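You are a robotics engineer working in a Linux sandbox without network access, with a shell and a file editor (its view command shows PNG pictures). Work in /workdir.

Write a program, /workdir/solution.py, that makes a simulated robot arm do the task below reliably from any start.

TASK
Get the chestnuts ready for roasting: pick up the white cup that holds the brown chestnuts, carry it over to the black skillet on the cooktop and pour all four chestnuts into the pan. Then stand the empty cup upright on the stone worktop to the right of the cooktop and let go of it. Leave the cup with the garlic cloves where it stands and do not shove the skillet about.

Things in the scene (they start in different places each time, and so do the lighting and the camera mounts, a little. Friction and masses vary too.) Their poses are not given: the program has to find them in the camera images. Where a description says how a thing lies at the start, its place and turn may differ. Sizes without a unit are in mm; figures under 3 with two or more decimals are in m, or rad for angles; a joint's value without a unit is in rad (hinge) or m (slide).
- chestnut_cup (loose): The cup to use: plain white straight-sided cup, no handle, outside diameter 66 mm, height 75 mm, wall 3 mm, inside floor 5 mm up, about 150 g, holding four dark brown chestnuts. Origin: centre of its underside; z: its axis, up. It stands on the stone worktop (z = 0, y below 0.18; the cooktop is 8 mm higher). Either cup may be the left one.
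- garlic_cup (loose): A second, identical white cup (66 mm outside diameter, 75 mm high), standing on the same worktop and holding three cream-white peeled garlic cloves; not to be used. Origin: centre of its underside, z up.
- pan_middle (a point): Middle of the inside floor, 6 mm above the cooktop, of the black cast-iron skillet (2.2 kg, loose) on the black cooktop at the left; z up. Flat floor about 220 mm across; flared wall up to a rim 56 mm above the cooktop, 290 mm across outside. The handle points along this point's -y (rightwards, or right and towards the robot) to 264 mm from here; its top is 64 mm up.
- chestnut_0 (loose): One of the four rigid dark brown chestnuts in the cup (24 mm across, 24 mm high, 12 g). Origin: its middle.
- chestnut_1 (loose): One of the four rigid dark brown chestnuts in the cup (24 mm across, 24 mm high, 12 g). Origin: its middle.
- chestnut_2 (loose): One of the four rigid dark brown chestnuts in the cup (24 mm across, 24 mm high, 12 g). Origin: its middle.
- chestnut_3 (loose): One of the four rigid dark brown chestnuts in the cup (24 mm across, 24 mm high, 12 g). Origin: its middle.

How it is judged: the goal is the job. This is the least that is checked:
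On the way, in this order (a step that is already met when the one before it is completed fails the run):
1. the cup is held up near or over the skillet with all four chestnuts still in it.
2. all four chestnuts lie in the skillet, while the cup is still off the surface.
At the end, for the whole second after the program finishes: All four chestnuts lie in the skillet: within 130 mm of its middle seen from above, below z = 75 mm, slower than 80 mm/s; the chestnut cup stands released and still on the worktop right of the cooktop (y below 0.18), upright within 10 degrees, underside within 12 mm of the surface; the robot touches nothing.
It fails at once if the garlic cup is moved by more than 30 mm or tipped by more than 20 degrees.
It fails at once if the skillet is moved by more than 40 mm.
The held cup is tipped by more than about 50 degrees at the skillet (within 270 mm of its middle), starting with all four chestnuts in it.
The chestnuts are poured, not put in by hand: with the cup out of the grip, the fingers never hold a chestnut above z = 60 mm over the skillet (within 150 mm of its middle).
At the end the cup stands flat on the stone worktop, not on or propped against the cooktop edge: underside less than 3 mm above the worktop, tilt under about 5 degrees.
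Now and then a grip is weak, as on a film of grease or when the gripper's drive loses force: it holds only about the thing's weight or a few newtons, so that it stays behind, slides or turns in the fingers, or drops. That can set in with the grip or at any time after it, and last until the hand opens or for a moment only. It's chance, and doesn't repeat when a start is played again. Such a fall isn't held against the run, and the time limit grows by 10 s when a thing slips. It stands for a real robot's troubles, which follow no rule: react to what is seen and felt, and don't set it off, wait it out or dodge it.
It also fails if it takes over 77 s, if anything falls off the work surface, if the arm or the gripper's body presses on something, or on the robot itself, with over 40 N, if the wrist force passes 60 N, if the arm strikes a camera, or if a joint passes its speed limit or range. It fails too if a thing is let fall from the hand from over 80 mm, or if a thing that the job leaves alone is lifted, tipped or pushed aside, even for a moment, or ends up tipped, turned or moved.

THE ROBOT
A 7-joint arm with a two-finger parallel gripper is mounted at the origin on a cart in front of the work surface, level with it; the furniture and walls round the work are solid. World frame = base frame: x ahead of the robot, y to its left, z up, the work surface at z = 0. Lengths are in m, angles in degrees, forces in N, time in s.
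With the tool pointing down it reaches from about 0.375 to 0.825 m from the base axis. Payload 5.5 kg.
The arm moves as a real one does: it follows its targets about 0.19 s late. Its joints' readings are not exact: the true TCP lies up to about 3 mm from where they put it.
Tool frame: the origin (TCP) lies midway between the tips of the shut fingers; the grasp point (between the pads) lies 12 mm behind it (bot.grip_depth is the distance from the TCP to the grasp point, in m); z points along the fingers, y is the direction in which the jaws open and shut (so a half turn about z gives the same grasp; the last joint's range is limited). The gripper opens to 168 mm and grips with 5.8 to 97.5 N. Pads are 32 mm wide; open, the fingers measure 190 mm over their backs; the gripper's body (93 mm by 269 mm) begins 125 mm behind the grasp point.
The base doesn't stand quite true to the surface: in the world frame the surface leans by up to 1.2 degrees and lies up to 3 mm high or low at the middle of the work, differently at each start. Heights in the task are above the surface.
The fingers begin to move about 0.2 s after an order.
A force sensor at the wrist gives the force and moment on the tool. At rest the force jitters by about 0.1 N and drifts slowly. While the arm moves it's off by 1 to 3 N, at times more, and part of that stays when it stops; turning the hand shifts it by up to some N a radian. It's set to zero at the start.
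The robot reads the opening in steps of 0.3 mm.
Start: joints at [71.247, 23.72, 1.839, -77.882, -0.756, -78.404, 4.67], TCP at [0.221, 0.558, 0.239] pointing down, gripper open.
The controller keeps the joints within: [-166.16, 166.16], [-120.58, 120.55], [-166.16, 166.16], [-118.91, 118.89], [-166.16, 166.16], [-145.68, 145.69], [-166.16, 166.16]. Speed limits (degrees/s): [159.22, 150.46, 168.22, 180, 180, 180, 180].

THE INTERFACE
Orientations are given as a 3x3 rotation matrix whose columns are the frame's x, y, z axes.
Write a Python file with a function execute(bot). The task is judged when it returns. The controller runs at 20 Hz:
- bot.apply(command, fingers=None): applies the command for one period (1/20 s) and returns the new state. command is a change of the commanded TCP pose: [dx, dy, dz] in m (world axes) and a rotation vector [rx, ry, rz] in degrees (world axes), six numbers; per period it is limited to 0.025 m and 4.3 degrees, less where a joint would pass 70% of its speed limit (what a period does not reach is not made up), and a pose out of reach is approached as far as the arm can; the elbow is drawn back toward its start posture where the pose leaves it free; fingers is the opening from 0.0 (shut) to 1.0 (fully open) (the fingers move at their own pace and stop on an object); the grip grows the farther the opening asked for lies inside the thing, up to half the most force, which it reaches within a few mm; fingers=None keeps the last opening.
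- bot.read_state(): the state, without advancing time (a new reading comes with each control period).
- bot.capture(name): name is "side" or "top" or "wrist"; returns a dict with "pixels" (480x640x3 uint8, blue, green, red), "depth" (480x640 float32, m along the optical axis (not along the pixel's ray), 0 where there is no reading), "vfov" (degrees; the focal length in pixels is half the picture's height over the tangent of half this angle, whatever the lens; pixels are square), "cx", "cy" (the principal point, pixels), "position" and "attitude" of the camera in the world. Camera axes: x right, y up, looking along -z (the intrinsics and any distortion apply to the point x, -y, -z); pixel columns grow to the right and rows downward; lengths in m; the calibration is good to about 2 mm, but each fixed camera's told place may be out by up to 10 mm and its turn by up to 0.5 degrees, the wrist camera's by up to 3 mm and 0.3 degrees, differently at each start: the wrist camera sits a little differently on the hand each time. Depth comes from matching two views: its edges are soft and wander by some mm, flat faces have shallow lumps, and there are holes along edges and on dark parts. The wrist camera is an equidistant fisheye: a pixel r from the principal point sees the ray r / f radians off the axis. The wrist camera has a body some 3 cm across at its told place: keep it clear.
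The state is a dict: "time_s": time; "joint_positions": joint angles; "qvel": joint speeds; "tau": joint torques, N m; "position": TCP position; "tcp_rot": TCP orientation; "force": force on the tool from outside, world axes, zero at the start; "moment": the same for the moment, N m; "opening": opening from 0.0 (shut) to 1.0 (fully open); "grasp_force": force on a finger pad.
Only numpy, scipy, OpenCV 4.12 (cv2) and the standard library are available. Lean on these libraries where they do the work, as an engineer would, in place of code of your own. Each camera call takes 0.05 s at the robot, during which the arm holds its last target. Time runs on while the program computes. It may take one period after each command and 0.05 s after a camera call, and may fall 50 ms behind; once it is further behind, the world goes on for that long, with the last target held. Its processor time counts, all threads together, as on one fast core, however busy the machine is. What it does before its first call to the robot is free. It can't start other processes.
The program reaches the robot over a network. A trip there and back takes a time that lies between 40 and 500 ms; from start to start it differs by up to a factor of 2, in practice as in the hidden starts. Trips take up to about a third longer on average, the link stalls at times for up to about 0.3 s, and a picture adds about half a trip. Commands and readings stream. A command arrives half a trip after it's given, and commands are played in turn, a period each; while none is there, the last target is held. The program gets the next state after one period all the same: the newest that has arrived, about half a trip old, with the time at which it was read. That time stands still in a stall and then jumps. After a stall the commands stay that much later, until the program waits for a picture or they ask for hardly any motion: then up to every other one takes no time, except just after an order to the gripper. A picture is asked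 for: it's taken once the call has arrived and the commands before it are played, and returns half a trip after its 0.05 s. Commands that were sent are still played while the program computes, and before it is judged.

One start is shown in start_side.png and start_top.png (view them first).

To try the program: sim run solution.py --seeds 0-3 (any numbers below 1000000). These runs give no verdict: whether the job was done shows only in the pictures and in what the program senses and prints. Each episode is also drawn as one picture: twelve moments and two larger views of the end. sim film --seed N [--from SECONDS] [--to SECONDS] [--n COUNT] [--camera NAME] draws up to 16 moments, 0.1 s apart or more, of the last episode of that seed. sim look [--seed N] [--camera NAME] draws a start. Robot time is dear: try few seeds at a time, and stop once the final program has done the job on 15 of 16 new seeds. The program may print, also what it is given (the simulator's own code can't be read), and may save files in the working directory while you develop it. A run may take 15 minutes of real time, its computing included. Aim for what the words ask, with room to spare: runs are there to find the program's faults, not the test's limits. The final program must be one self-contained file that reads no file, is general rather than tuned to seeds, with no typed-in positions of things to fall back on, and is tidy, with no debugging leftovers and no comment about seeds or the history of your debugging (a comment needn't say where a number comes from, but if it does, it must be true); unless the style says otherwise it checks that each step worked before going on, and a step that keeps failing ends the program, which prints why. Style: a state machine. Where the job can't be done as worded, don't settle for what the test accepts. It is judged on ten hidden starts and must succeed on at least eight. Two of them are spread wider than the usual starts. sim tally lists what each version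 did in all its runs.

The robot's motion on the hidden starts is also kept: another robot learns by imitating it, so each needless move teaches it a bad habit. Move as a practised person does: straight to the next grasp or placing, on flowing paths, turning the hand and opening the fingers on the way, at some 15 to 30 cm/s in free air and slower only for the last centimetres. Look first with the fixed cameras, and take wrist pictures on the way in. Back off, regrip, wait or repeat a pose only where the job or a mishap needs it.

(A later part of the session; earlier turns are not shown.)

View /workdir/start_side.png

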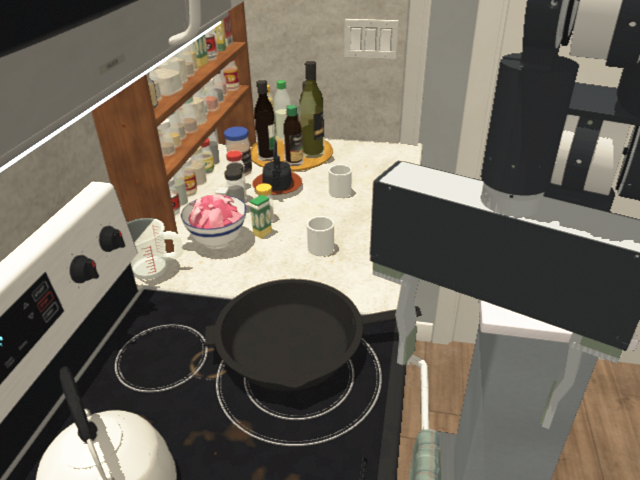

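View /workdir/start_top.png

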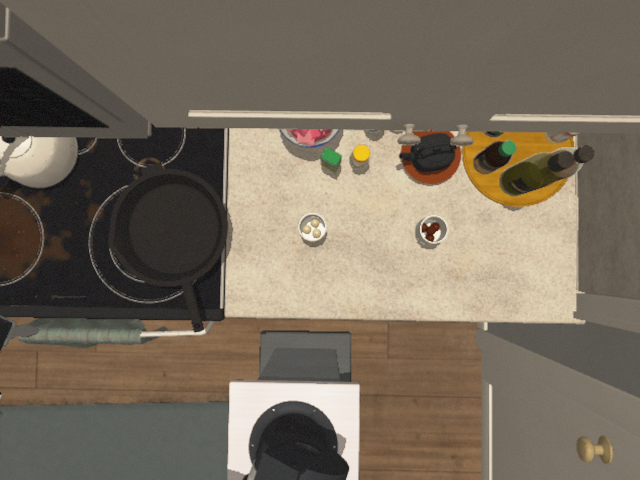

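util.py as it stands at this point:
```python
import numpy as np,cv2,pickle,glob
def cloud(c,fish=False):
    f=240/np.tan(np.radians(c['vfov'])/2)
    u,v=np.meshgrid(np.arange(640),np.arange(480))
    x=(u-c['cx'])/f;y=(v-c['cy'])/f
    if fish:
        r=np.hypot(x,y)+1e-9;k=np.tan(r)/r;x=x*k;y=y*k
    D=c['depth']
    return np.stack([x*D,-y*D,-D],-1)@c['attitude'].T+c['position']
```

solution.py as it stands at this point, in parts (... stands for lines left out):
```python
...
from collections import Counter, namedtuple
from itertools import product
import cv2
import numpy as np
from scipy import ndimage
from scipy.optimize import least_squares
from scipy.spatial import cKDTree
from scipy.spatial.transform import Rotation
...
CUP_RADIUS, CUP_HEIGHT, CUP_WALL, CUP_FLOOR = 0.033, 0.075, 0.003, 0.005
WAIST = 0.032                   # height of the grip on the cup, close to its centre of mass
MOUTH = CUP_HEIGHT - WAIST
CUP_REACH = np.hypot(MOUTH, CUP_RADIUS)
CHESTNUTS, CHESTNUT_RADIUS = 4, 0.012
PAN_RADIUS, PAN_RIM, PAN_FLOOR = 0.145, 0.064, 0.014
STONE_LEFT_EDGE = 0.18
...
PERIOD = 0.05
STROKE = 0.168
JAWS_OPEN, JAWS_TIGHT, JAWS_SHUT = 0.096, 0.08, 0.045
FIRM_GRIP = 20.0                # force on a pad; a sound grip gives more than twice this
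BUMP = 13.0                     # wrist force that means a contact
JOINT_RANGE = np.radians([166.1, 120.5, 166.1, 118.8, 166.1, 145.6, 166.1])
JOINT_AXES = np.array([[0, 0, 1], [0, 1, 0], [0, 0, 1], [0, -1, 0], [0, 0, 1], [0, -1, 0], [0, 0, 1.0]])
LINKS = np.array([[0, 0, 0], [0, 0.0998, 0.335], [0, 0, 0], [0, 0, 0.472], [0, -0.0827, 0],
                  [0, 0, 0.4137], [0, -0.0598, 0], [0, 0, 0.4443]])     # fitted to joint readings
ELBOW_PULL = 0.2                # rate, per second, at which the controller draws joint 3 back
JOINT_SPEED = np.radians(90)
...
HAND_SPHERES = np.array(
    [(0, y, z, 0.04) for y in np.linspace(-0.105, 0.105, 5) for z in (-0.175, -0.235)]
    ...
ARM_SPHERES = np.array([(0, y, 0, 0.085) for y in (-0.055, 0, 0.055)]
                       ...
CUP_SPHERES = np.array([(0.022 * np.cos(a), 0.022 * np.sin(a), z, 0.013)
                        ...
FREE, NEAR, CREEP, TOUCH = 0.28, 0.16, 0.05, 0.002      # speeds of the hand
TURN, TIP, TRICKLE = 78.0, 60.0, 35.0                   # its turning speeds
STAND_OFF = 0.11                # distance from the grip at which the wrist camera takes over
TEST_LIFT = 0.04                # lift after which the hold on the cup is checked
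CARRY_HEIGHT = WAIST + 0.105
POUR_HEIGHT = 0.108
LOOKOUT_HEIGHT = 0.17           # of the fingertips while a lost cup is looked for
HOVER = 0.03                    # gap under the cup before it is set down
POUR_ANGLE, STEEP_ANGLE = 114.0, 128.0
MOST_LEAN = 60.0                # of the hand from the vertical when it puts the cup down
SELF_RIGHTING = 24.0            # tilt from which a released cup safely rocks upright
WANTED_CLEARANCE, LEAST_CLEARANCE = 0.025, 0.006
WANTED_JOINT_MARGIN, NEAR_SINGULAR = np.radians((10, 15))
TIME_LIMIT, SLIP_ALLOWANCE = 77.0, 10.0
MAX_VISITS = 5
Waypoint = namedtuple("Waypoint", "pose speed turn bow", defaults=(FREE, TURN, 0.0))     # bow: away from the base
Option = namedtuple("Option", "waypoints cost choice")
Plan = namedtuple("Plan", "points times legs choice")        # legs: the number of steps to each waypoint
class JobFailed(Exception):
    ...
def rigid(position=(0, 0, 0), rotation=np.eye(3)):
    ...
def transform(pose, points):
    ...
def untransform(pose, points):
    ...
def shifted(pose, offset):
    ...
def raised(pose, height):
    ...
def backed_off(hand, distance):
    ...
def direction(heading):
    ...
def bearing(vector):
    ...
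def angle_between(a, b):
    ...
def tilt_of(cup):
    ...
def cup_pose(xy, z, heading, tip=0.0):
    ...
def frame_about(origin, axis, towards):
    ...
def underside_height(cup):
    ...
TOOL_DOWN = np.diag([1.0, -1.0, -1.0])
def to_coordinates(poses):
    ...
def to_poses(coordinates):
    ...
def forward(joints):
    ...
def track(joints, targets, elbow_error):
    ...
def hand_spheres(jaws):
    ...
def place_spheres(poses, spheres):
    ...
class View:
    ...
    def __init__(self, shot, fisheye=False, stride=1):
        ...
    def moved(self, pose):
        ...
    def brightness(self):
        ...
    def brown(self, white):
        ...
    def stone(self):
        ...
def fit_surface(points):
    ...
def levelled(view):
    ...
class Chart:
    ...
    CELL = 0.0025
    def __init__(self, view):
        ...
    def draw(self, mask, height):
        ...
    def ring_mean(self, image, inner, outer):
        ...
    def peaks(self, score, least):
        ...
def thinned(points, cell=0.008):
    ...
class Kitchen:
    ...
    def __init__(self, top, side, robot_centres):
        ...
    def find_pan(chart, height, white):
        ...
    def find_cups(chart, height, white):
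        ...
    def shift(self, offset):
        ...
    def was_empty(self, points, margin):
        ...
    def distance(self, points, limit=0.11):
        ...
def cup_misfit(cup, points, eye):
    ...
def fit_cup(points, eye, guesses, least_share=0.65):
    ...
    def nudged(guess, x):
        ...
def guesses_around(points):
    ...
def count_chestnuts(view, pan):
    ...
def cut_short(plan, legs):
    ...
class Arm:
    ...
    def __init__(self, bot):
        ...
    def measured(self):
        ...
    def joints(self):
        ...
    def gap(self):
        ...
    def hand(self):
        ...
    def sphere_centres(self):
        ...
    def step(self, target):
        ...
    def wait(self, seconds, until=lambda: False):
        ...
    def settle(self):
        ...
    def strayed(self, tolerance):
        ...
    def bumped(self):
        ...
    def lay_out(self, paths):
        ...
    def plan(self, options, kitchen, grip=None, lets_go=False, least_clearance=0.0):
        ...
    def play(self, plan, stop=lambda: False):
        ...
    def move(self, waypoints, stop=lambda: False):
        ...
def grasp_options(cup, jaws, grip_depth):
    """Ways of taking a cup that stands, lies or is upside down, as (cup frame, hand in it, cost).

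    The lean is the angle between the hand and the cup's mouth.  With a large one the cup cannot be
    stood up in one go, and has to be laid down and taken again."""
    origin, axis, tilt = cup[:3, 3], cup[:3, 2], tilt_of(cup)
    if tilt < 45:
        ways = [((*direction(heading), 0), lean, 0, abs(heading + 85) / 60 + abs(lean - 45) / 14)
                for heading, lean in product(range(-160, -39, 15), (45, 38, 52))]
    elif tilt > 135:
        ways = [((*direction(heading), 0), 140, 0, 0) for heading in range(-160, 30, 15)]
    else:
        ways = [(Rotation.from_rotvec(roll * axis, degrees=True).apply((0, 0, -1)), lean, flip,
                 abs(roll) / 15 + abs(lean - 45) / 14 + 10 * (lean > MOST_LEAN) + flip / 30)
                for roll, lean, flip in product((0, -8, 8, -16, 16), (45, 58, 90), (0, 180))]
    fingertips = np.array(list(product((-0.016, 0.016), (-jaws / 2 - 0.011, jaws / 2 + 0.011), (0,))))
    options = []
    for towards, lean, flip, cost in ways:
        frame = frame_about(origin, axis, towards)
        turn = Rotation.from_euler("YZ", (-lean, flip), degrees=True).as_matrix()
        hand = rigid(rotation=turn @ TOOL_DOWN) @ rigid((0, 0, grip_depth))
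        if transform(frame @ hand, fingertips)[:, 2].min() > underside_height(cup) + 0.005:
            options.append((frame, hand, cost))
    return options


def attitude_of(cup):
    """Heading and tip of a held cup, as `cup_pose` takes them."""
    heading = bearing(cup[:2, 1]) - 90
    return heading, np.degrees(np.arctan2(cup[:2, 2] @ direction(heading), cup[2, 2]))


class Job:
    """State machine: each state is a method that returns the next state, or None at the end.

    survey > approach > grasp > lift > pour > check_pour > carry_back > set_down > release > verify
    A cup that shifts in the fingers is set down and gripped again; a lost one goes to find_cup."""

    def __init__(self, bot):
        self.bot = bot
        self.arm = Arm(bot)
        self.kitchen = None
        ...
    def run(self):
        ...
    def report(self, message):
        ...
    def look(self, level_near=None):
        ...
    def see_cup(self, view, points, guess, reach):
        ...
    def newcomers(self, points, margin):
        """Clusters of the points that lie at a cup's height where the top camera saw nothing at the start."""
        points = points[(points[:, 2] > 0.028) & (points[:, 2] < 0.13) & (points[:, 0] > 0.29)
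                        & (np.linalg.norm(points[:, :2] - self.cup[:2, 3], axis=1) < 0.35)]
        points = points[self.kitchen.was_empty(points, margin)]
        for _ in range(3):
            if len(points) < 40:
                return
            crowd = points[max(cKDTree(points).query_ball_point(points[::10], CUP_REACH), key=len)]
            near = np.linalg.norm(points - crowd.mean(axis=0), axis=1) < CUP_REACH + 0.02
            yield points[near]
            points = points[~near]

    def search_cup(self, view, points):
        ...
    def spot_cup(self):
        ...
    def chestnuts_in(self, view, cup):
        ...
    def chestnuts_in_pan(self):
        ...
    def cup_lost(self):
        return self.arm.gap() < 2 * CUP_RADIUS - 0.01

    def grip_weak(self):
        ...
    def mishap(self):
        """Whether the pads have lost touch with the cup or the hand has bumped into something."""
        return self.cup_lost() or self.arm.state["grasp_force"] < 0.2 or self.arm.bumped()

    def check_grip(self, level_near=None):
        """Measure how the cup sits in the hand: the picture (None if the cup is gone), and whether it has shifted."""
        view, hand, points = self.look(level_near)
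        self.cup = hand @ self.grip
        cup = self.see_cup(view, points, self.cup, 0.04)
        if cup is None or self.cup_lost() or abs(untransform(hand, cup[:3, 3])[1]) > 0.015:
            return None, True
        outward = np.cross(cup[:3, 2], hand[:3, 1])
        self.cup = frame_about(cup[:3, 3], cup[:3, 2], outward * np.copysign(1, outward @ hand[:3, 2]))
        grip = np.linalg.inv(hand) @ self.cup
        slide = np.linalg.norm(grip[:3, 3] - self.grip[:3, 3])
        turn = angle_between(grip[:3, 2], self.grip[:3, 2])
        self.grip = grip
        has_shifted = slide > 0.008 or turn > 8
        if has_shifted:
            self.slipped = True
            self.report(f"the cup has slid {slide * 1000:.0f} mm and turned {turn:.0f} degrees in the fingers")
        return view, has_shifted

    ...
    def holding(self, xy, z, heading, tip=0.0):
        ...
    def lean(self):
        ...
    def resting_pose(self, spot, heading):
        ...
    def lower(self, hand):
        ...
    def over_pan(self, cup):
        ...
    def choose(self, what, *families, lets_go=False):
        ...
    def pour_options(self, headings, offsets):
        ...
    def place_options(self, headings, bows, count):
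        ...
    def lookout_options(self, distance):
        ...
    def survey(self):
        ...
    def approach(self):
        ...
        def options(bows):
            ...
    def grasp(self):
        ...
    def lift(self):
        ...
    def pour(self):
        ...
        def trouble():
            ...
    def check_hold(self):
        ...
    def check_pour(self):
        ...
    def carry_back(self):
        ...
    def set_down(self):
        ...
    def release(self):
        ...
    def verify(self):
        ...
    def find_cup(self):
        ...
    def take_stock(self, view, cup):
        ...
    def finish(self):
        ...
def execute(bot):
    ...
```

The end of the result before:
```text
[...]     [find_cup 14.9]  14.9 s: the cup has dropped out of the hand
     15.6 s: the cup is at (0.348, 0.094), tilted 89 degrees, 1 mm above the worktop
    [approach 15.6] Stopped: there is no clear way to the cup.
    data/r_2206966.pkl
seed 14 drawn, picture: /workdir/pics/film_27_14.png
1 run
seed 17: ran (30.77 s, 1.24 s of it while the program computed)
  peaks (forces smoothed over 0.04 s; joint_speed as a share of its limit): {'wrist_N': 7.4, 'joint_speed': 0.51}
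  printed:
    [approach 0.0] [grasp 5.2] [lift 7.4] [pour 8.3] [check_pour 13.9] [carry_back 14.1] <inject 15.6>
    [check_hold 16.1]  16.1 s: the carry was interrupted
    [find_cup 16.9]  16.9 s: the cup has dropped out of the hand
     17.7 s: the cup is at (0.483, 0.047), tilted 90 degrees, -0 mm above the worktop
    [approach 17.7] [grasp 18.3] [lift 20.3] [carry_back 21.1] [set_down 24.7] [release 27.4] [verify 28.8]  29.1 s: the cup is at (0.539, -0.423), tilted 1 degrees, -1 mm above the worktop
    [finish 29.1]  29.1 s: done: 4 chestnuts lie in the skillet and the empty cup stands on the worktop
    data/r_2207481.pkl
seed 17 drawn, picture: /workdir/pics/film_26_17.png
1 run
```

```bash
cd /workdir; sed -i 's/(45, 58, 90), (0, 180)/(45, 58, 90, 120), (0, 180)/' solution.py
cat > t8.py <<'E'
from util import *
import solution as S,sys
np.set_printoptions(precision=3,suppress=True,linewidth=150)
exec(open('t6.py').read().split('class B')[1].split('pk=')[0].join(['class B','']))
S.Arm.strayed=lambda s,t:False
b=B('data/r_2206966.pkl');j=S.Job(b);j.survey();view,hand,pts=j.look(j.cup[:2,3]);j.kitchen.shift(j.see_cup(view,pts,j.cup,.03)[:2,3]-j.kitchen.cup)
b.i=len(b.shots)-1;view,hand,pts=j.look();j.cup=hand;j.cup=j.search_cup(view,pts);print(j.cup[:3,2:].T);j.arm.command=j.arm.measured();j.arm.play=lambda p:0
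j.approach();print(S.to_coordinates(j.cup@j.grasp_pose))
E
python3 t8.py 2>&1 | tail -4; python3 mc.py 100 n; python3 -m pyflakes solution.py 2>/dev/null; awk 'length>120' solution.py; sed -n '/def pour(self)/,$p' solution.py
```

```text
[[-0.956  0.293  0.012]
 [ 0.348  0.094  0.034]]
[  0.342   0.095   0.024 -16.941  -7.999  30.668]
4 cup[ 0.604 -0.378] g[ 0.516 -0.224] pan[0.563 0.331] grasp h-85 t5.2 m8 c10#0@[ 0.7   -0.269  0.161] t5.2 | pour t11.1 m21 c7#54@[0.555 0.22  0.539] t9.4 | place t14.7 m16 c25
40 cup[ 0.596 -0.389] g[0.536 0.06 ] pan[0.535 0.353] grasp h-85 t5.3 m7 c4#10@[ 0.712 -0.275  0.123] t5.3 | pour t11.3 m17 c5#10@[ 0.712 -0.275  0.125] t5.3 | place t15.0 m16 c24
73 cup[0.434 0.092] g[ 0.423 -0.403] pan[0.504 0.306] grasp h-100 t4.1 m13 c5#48@[0.384 0.119 0.063] t3.8 | pour t8.2 m16 c-6#47@[0.394 0.089 0.069] t4.3 | place t12.0 m15 c25
82 cup[ 0.424 -0.261] g[ 0.599 -0.345] pan[0.57  0.373] grasp h-115 t4.7 m8 c25 | pour t10.4 m20 c8#52@[0.52  0.4   0.557] t8.1 | place t14.1 m16 c25
1.0 [[ 3.64  -0.006 80.211  3.406 11.55 ]
 [ 5.011  0.01  85.964  3.732 11.698]
 [ 8.806  0.022 92.404  3.9   13.375]
 [13.227  0.025 93.628  3.9   15.003]
 [15.839  0.025 94.977  3.9   16.55 ]]
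    def pour(self):
        """Carry the cup to the skillet and tip it there."""
        plan = self.choose("pour", self.pour_options((-55, -70, -85, -100), (0.01, 0.045)),
                           self.pour_options(range(-180, 180, 20), (0.0, 0.06)))

        def trouble():
            return self.mishap() or (self.grip_weak() and not self.over_pan(self.arm.hand() @ self.grip))

        if not self.arm.play(plan, trouble) or self.arm.wait(0.3, trouble):
            return self.check_hold
        return self.check_pour

    def check_hold(self):
        """After a bump or a loss of grip on the way: put the cup down to take it again, if it is still there."""
        self.report("the carry was interrupted")
        self.cup = np.linalg.inv(self.arm.surface) @ self.arm.measured() @ self.grip
        if self.arm.bumped() or self.over_pan(self.cup):
            self.arm.step(raised(self.arm.command, 0.008))
            self.arm.move([Waypoint(raised(self.arm.hand(), 0.015))])
        self.arm.settle()
        if self.cup_lost() or self.check_grip()[0] is None:
            return self.find_cup
        return self.carry_back

    def check_pour(self):
        """Look into the tipped cup; tip it further if chestnuts are left, or take it anew if it has turned."""
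        view, _ = self.check_grip()
        if view is None:
            return self.find_cup
        if tilt_of(self.cup) < 95:
            self.emptied = False
            return self.carry_back
        if not self.chestnuts_in(view, self.cup):
            self.emptied = True
            return self.carry_back
        self.report("chestnuts are left in the cup; tipping it further")
        heading, _ = attitude_of(self.cup)
        xy, z = self.cup[:2, 3], self.cup[2, 3]
        options = [Option([Waypoint(self.holding(xy, z, heading, 95)),
                           Waypoint(self.holding(xy, z + extra, heading, STEEP_ANGLE))], 50 * extra, None)
                   for extra in (0.0, 0.02, 0.04, 0.06)]
        if not self.arm.play(self.choose("tip the cup further", options), self.mishap):
            return self.check_hold
        self.arm.wait(0.3)
        return self.check_pour

    def carry_back(self):
        """Right the cup on the way to a free spot on the stone, and hold it just above that."""
        plan = self.choose("a free spot", self.place_options(range(-140, -49, 18), (0.0, -0.04), 5),
                           self.place_options(range(-180, 180, 24), (0.0, -0.07, -0.12), 7), lets_go=True)
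        self.spot = plan.choice
        if not self.arm.play(cut_short(plan, 2), self.mishap):
            return self.check_hold
        return self.set_down

    def set_down(self):
        """Lower the cup, as it is seen to sit in the hand, until the wrist feels it land."""
        view, _ = self.check_grip(level_near=self.spot)
        if view is None:
            return self.find_cup
        if underside_height(self.cup) < 0.003:
            return self.release
        goal = self.resting_pose(self.spot, attitude_of(self.cup)[0])
        hand = goal @ np.linalg.inv(self.grip)
        if angle_between(goal[:3, 2], self.cup[:3, 2]) > 15:
            options = [Option([Waypoint(raised(hand, height), NEAR, TIP)], 0.0, None) for height in (HOVER, 3 * HOVER)]
            plan = self.arm.plan(options, self.kitchen, self.grip)
            if plan is None:
                return self.carry_back
            return self.set_down if self.arm.play(plan, self.mishap) else self.check_hold
        self.lower(hand)
        return self.release

    def release(self):
        """Open the hand, and either grip the full cup again or draw back from it."""
        self.arm.jaws = JAWS_TIGHT if self.over_pan(self.cup) else JAWS_OPEN
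        if not self.arm.wait(2.0, lambda: self.arm.gap() > 2 * CUP_RADIUS + 0.008):
            return self.release
        self.grip = None
        unfinished = not self.emptied or tilt_of(self.cup) > 6 or self.over_pan(self.cup)
        offset = np.linalg.inv(self.arm.hand()) @ self.cup @ self.grasp_pose
        if unfinished and Rotation.from_matrix(offset[:3, :3]).magnitude() < np.radians(12) and tilt_of(self.cup) < 6:
            return self.grasp
        self.arm.move([Waypoint(backed_off(self.arm.hand(), STAND_OFF), NEAR)])
        return self.verify

    def verify(self):
        """See how the released cup has come to rest."""
        view, _, points = self.look()
        cup = self.see_cup(view, points, self.cup, 0.03)
        return self.find_cup if cup is None else self.take_stock(view, cup)

    def find_cup(self):
        """Rise to where the wrist camera overlooks the place at which the cup was lost."""
        if self.grip is not None:
            self.slipped = True
            self.report("the cup has dropped out of the hand")
            self.grip = None
        self.arm.jaws = JAWS_OPEN
        rise = np.clip(LOOKOUT_HEIGHT - self.arm.hand()[2, 3], 0, 0.1)
        options = [Option([Waypoint(shifted(self.arm.hand(), (-inward, 0, rise * share)))], -2 * share, None)
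                   for inward, share in product((0, 0.04), (1, 0.5))]
        for distance in (0.18, 0.26, None):
            plan = self.arm.plan(options, self.kitchen)
            if plan is not None:
                self.arm.play(plan)
            view, _, points = self.look()
            cup = self.search_cup(view, points)
            if cup is not None:
                return self.take_stock(view, cup)
            if distance is not None:
                options = self.lookout_options(distance)
        raise JobFailed("the cup is nowhere to be seen")

    def take_stock(self, view, cup):
        """The state that follows from how the loose cup is found."""
        self.cup = cup
        if self.chestnuts_in(view, cup):
            self.emptied = False
        elif not self.emptied:
            self.emptied = self.chestnuts_in_pan() == CHESTNUTS
        self.report(f"the cup is at ({cup[0, 3]:.3f}, {cup[1, 3]:.3f}), tilted {tilt_of(cup):.0f} degrees, "
                    f"{underside_height(cup) * 1000:.0f} mm above the worktop")
        stands = tilt_of(cup) < 5 and underside_height(cup) < 0.004 and cup[1, 3] < STONE_LEFT_EDGE - CUP_RADIUS
        return self.finish if stands and self.emptied else self.approach

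    def finish(self):
        """Count the chestnuts in the skillet."""
        count = self.chestnuts_in_pan()
        if count < CHESTNUTS:
            raise JobFailed(f"the empty cup stands on the worktop, but only {count} chestnuts show in the skillet")
        self.report(f"done: {count} chestnuts lie in the skillet and the empty cup stands on the worktop")
        return None


def execute(bot):
    try:
        Job(bot).run()
    except JobFailed as reason:
        print(f"Stopped: {reason}.")
```

```bash
cd /workdir; python3 - <<'E'
s=open('solution.py').read()
def rep(a,b):
    global s
    assert s.count(a)==1,(s.count(a),a)
    s=s.replace(a,b)
rep("        return self.arm.gap() < 2 * CUP_RADIUS - 0.01\n",'        return self.arm.state["grasp_force"] < 0.2 or self.arm.gap() < JAWS_SHUT + 0.004\n')
rep('''self.cup_lost() or self.arm.state["grasp_force"] < 0.2 or self.arm.bumped()''','''self.cup_lost() or self.arm.bumped()''')
rep('''        cup = self.see_cup(view, points, self.cup, 0.04)
        if cup is None or self.cup_lost() or abs(untransform(hand, cup[:3, 3])[1]) > 0.015:
            return None, True
''','''        if self.cup_lost():
            return None, True
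        cup = self.see_cup(view, points, self.cup, 0.04)
        if cup is None or abs(untransform(hand, cup[:3, 3])[1]) > 0.015:
            self.report("the cup is felt but not made out in the picture; going by its last known pose in the hand")
            return view, False
''')
rep('''    def take_stock(self, view, cup):
        """The state that follows from how the loose cup is found."""''','''    def take_stock(self, view, cup):
        """Shared by verify and find_cup: the state that follows from how the loose cup is found."""''')
rep("set_down > release > verify\n","set_down > release > verify > finish\n")
rep('''self.cup[:2, 3], axis=1) < 0.35)]''','''self.cup[:2, 3], axis=1) < 0.35)]''')
open('solution.py','w').write(s)
E
awk 'length>120' solution.py; sim run solution.py --seeds 100-107
```

```text
seed 100: ran (19.08 s, 0.32 s of it while the program computed)
  peaks (forces smoothed over 0.04 s; joint_speed as a share of its limit): {'wrist_N': 5.05, 'joint_speed': 0.5}
  printed:
     17.5 s: the cup is at (0.564, 0.088), tilted 0 degrees, -0 mm above the worktop
     17.5 s: done: 4 chestnuts lie in the skillet and the empty cup stands on the worktop
seed 101: ran (20.31 s, 0.28 s of it while the program computed)
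  peaks (forces smoothed over 0.04 s; joint_speed as a share of its limit): {'wrist_N': 5.98, 'joint_speed': 0.51}
  printed:
     18.8 s: the cup is at (0.417, 0.077), tilted 1 degrees, -0 mm above the worktop
     18.8 s: done: 4 chestnuts lie in the skillet and the empty cup stands on the worktop
seed 102: ran (22.68 s, 0.38 s of it while the program computed)
  peaks (forces smoothed over 0.04 s; joint_speed as a share of its limit): {'wrist_N': 13.23, 'joint_speed': 0.47}
  printed:
     21.1 s: the cup is at (0.379, -0.387), tilted 0 degrees, -0 mm above the worktop
     21.1 s: done: 4 chestnuts lie in the skillet and the empty cup stands on the worktop
seed 103: ran (21.47 s, 0.21 s of it while the program computed)
  peaks (forces smoothed over 0.04 s; joint_speed as a share of its limit): {'wrist_N': 7.5, 'joint_speed': 0.5}
  printed:
     19.9 s: the cup is at (0.479, 0.058), tilted 0 degrees, -0 mm above the worktop
     19.9 s: done: 4 chestnuts lie in the skillet and the empty cup stands on the worktop
seed 104: ran (18.0 s, 0.17 s of it while the program computed)
  peaks (forces smoothed over 0.04 s; joint_speed as a share of its limit): {'wrist_N': 13.33, 'joint_speed': 0.5}
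  printed:
     16.5 s: the cup is at (0.530, 0.053), tilted 0 degrees, 0 mm above the worktop
     16.5 s: done: 4 chestnuts lie in the skillet and the empty cup stands on the worktop
seed 105: ran (18.78 s, 0.29 s of it while the program computed)
  peaks (forces smoothed over 0.04 s; joint_speed as a share of its limit): {'wrist_N': 8.04, 'joint_speed': 0.49}
  printed:
     17.2 s: the cup is at (0.474, -0.014), tilted 0 degrees, -0 mm above the worktop
     17.2 s: done: 4 chestnuts lie in the skillet and the empty cup stands on the worktop
seed 106: ran (19.92 s, 0.26 s of it while the program computed)
  peaks (forces smoothed over 0.04 s; joint_speed as a share of its limit): {'wrist_N': 8.62, 'joint_speed': 0.51}
  printed:
     18.3 s: the cup is at (0.523, 0.079), tilted 0 degrees, -0 mm above the worktop
     18.3 s: done: 4 chestnuts lie in the skillet and the empty cup stands on the worktop
seed 107: ran (19.25 s, 0.22 s of it while the program computed)
  peaks (forces smoothed over 0.04 s; joint_speed as a share of its limit): {'wrist_N': 16.95, 'joint_speed': 0.51}
  printed:
     17.6 s: the cup is at (0.438, 0.082), tilted 0 degrees, -0 mm above the worktop
     17.6 s: done: 4 chestnuts lie in the skillet and the empty cup stands on the worktop
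seed 100 drawn, picture: /workdir/pics/film_35_100.png
seed 101 drawn, picture: /workdir/pics/film_35_101.png
seed 102 drawn, picture: /workdir/pics/film_35_102.png
seed 103 drawn, picture: /workdir/pics/film_35_103.png
seed 104 drawn, picture: /workdir/pics/film_35_104.png
seed 105 drawn, picture: /workdir/pics/film_35_105.png
seed 106 drawn, picture: /workdir/pics/film_35_106.png
seed 107 drawn, picture: /workdir/pics/film_35_107.png
8 run
```

```bash
cd /workdir; cat > ends.py <<'E'
import cv2,sys,numpy as np
R=[]
for f in sys.argv[1:]:
    a=cv2.imread(f);R.append(cv2.putText(np.hstack([a[0:225,0:300],cv2.resize(np.clip(a[510:675,940:1160]*1.5,0,255).astype('uint8'),(300,225)),cv2.resize(a[775:1000,680:1130],(400,225))]),f[-7:-4],(230,20),0,.7,(0,255,255),2))
cv2.imwrite('m.png',np.vstack([np.hstack(R[i:i+2]) for i in range(0,len(R),2)]))
E
python3 ends.py pics/film_35_*
```

View /workdir/m.png

View /workdir/pics/film_35_102.png

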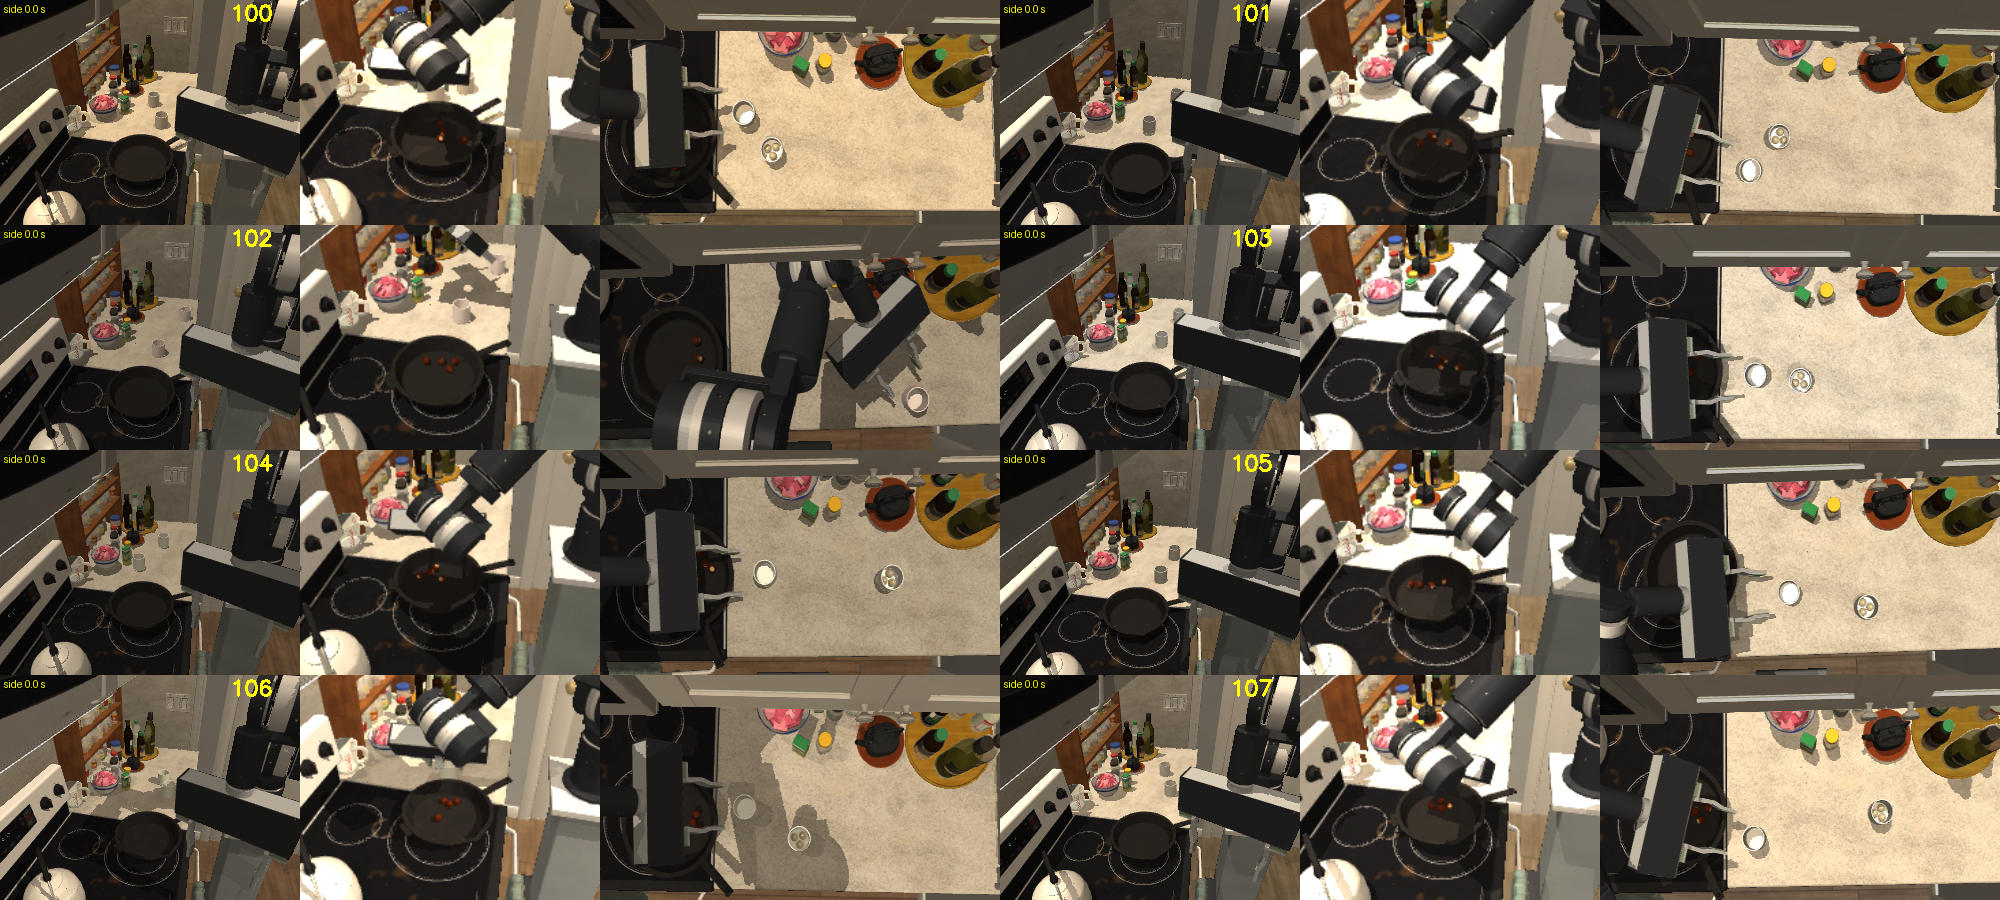

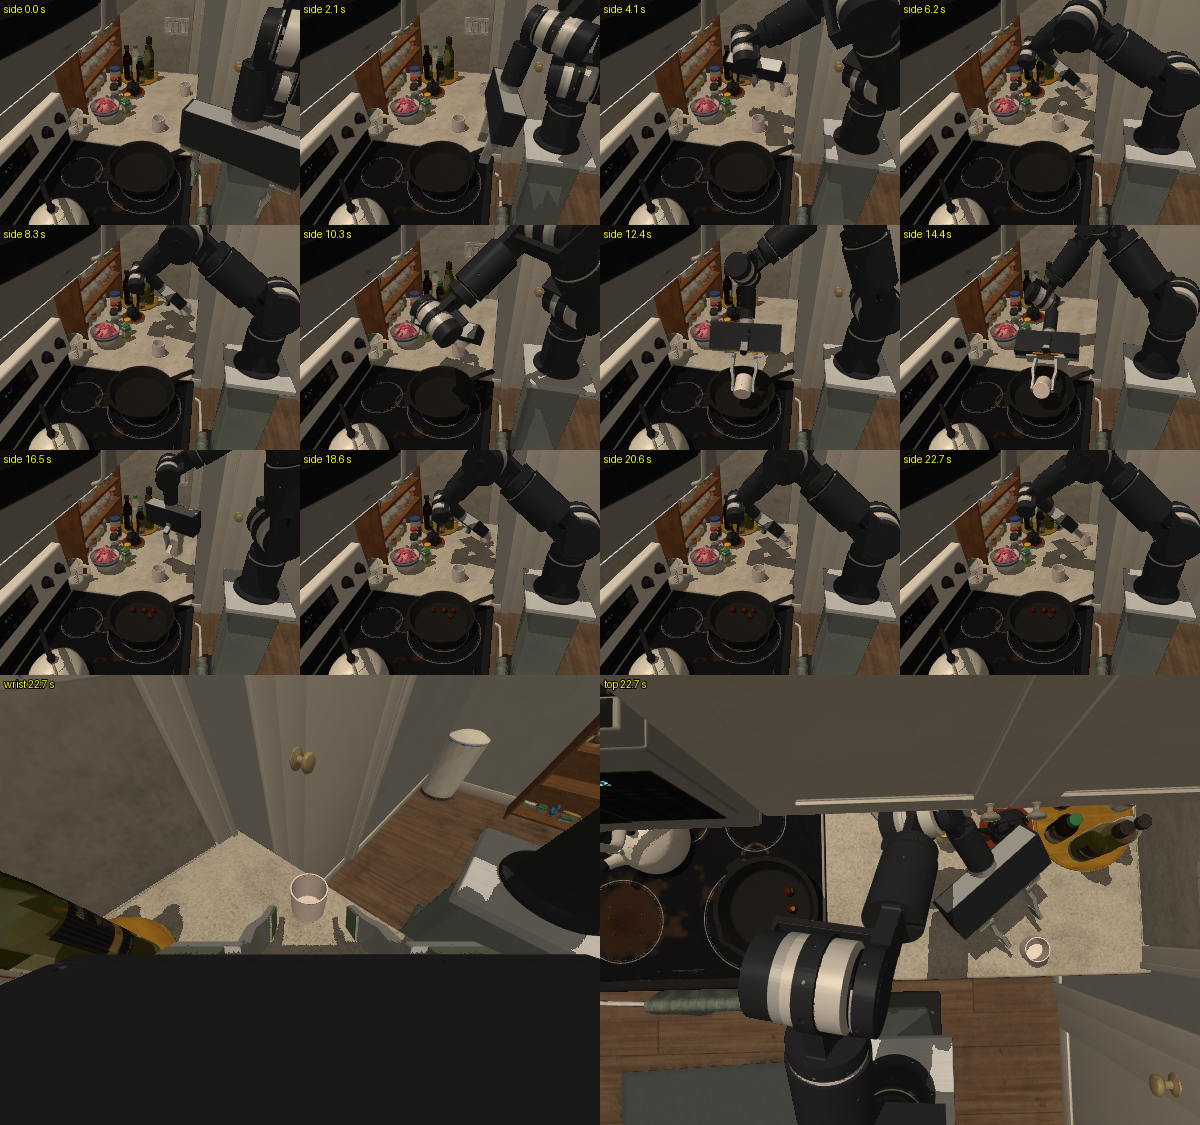

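```bash
cd /workdir; sim run solution.py --seeds 108-115; python3 ends.py $(ls -t pics/film_*_1[01][0-9].png | head -8 | sort)
```

View /workdir/m.png

```text
seed 108: ran (18.72 s, 0.18 s of it while the program computed)
  peaks (forces smoothed over 0.04 s; joint_speed as a share of its limit): {'wrist_N': 8.94, 'joint_speed': 0.49}
  printed:
     17.2 s: the cup is at (0.459, -0.077), tilted 0 degrees, -0 mm above the worktop
     17.2 s: done: 4 chestnuts lie in the skillet and the empty cup stands on the worktop
seed 109: ran (20.18 s, 0.31 s of it while the program computed)
  peaks (forces smoothed over 0.04 s; joint_speed as a share of its limit): {'wrist_N': 12.27, 'joint_speed': 0.51}
  printed:
     18.6 s: the cup is at (0.480, 0.088), tilted 0 degrees, -0 mm above the worktop
     18.6 s: done: 4 chestnuts lie in the skillet and the empty cup stands on the worktop
seed 110: ran (18.82 s, 0.31 s of it while the program computed)
  peaks (forces smoothed over 0.04 s; joint_speed as a share of its limit): {'wrist_N': 6.65, 'joint_speed': 0.5}
  printed:
     17.3 s: the cup is at (0.500, 0.080), tilted 0 degrees, 0 mm above the worktop
     17.3 s: done: 4 chestnuts lie in the skillet and the empty cup stands on the worktop
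seed 111: ran (20.98 s, 0.18 s of it while the program computed)
  peaks (forces smoothed over 0.04 s; joint_speed as a share of its limit): {'wrist_N': 6.27, 'joint_speed': 0.5}
  printed:
     19.4 s: the cup is at (0.480, 0.083), tilted 0 degrees, 0 mm above the worktop
     19.4 s: done: 4 chestnuts lie in the skillet and the empty cup stands on the worktop
seed 112: ran (17.99 s, 0.23 s of it while the program computed)
  peaks (forces smoothed over 0.04 s; joint_speed as a share of its limit): {'wrist_N': 9.48, 'joint_speed': 0.51}
  printed:
     16.5 s: the cup is at (0.479, 0.064), tilted 0 degrees, -0 mm above the worktop
     16.5 s: done: 4 chestnuts lie in the skillet and the empty cup stands on the worktop
seed 113: ran (18.76 s, 0.17 s of it while the program computed)
  peaks (forces smoothed over 0.04 s; joint_speed as a share of its limit): {'wrist_N': 6.9, 'joint_speed': 0.49}
  printed:
     17.2 s: the cup is at (0.488, 0.045), tilted 1 degrees, -0 mm above the worktop
     17.2 s: done: 4 chestnuts lie in the skillet and the empty cup stands on the worktop
seed 114: ran (20.28 s, 0.21 s of it while the program computed)
  peaks (forces smoothed over 0.04 s; joint_speed as a share of its limit): {'wrist_N': 7.73, 'joint_speed': 0.5}
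  printed:
     18.7 s: the cup is at (0.530, 0.081), tilted 0 degrees, -0 mm above the worktop
     18.7 s: done: 4 chestnuts lie in the skillet and the empty cup stands on the worktop
seed 115: ran (17.61 s, 0.22 s of it while the program computed)
  peaks (forces smoothed over 0.04 s; joint_speed as a share of its limit): {'wrist_N': 6.36, 'joint_speed': 0.5}
  printed:
     16.1 s: the cup is at (0.525, 0.054), tilted 0 degrees, 0 mm above the worktop
     16.1 s: done: 4 chestnuts lie in the skillet and the empty cup stands on the worktop
seed 108 drawn, picture: /workdir/pics/film_43_108.png
seed 109 drawn, picture: /workdir/pics/film_43_109.png
seed 110 drawn, picture: /workdir/pics/film_43_110.png
seed 111 drawn, picture: /workdir/pics/film_43_111.png
seed 112 drawn, picture: /workdir/pics/film_43_112.png
seed 113 drawn, picture: /workdir/pics/film_43_113.png
seed 114 drawn, picture: /workdir/pics/film_43_114.png
seed 115 drawn, picture: /workdir/pics/film_43_115.png
8 run
```

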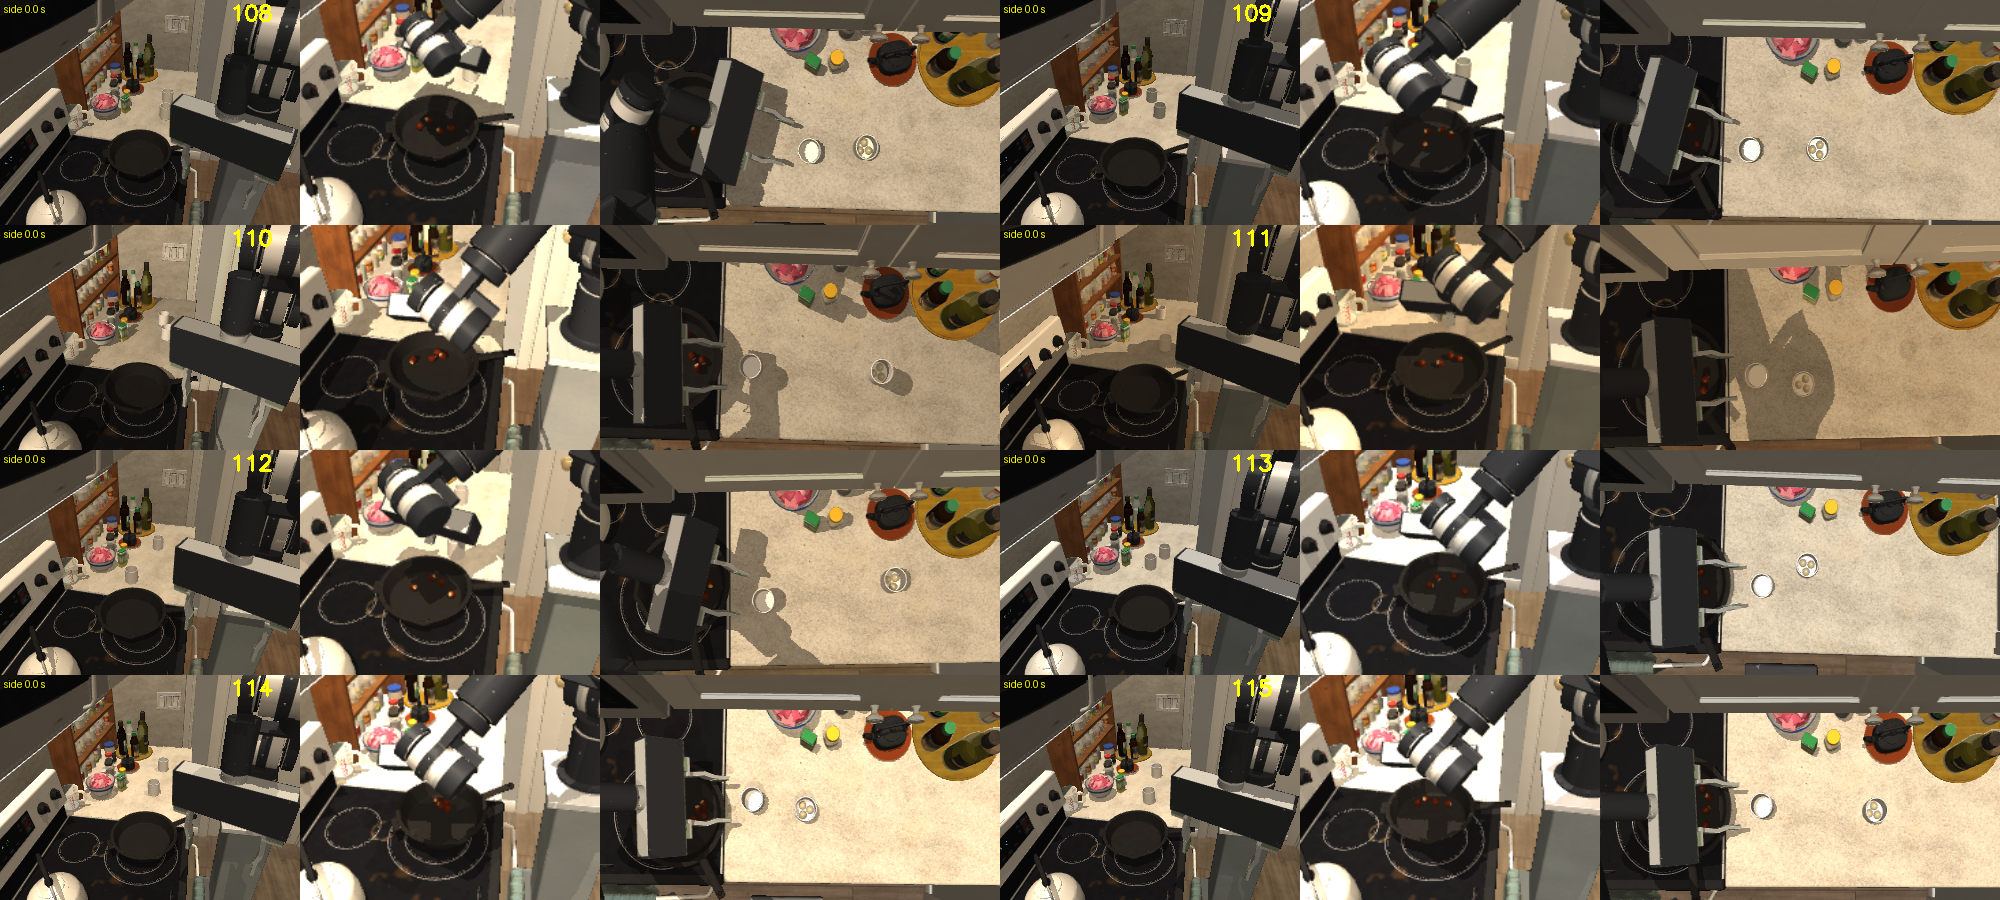

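```bash
cd /workdir; cat > t9.py <<'E'
from util import *
import solution as S
first,log,shots=pickle.load(open('data/r_2189965.pkl','rb'))
class B:
    grip_depth=.0115;i=0;n=0;s=first
    def read_state(s):return s.s
    def capture(s,name):
        _,c,s.s,s.n=shots[s.i];s.i+=1;return c
    def apply(s,c,f):
        end=shots[s.i][3]-1;s.s=log[min(s.n,end)][0];s.n+=1;return s.s
j=S.Job(B());st=j.survey
for _ in range(14):
    if st is None:break
    n=st.__name__;st=st();print(n,'hand z %.4f'%j.arm.hand()[2,3])
E
python3 t9.py; grep -n -i -E "seed|debug|open\(|pickle|print\(" solution.py; wc -l solution.py; sim tally | tail -8
```

```text
survey hand z 0.2380
approach hand z 0.1017
grasp hand z 0.0235
  7.6 s: the cup has slid 24 mm and turned 1 degrees in the fingers
  7.6 s: the grip is weak; putting the cup down to take it again
lift hand z 0.0489
release hand z 0.0489
release hand z 0.0489
release hand z 0.0489
release hand z 0.0489
release hand z 0.0489
release hand z 0.0489
release hand z 0.0489
release hand z 0.0489
release hand z 0.0489
release hand z 0.0489
648:        print(f"{self.arm.state['time_s']:5.1f} s: {message}")
1071:        print(f"Stopped: {reason}.")
1071 solution.py
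version 14, dev_13.py: 1 runs, on seeds 13; peak wrist force 8 N, highest fall 47 mm, largest shift of a thing to be left alone 0 mm
version 15, dev_14.py: 1 runs, on seeds 14; peak wrist force 70 N, highest fall 77 mm, largest shift of a thing to be left alone 0 mm
version 16, dev_15.py: 1 runs, on seeds 15; peak wrist force 7 N, highest fall 46 mm, largest shift of a thing to be left alone 0 mm
version 17, dev_14.py: 1 runs, on seeds 14; peak wrist force 8 N, highest fall 77 mm, largest shift of a thing to be left alone 0 mm
version 18, dev_16.py: 1 runs, on seeds 16; peak wrist force 7 N, highest fall 45 mm, largest shift of a thing to be left alone 0 mm
version 19, dev_14.py: 1 runs, on seeds 14; peak wrist force 8 N, highest fall 82 mm, largest shift of a thing to be left alone 0 mm
version 20, dev_17.py: 1 runs, on seeds 17; peak wrist force 7 N, highest fall 44 mm, largest shift of a thing to be left alone 0 mm
version 21, solution.py as it stands: 16 runs, on seeds 100-115; peak wrist force 17 N, highest fall 47 mm, largest shift of a thing to be left alone 0 mm
```

```bash
cd /workdir; grep -E "^\s*(def|class) " solution.py | sed 's/(.*//' | sort | uniq -d; rm -f dev*.py m.png m2.png; python3 -c "import solution"; sim tally | tail -1
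```

```text
    def __init__
version 21, solution.py as it stands: 16 runs, on seeds 100-115; peak wrist force 17 N, highest fall 47 mm, largest shift of a thing to be left alone 0 mm
```

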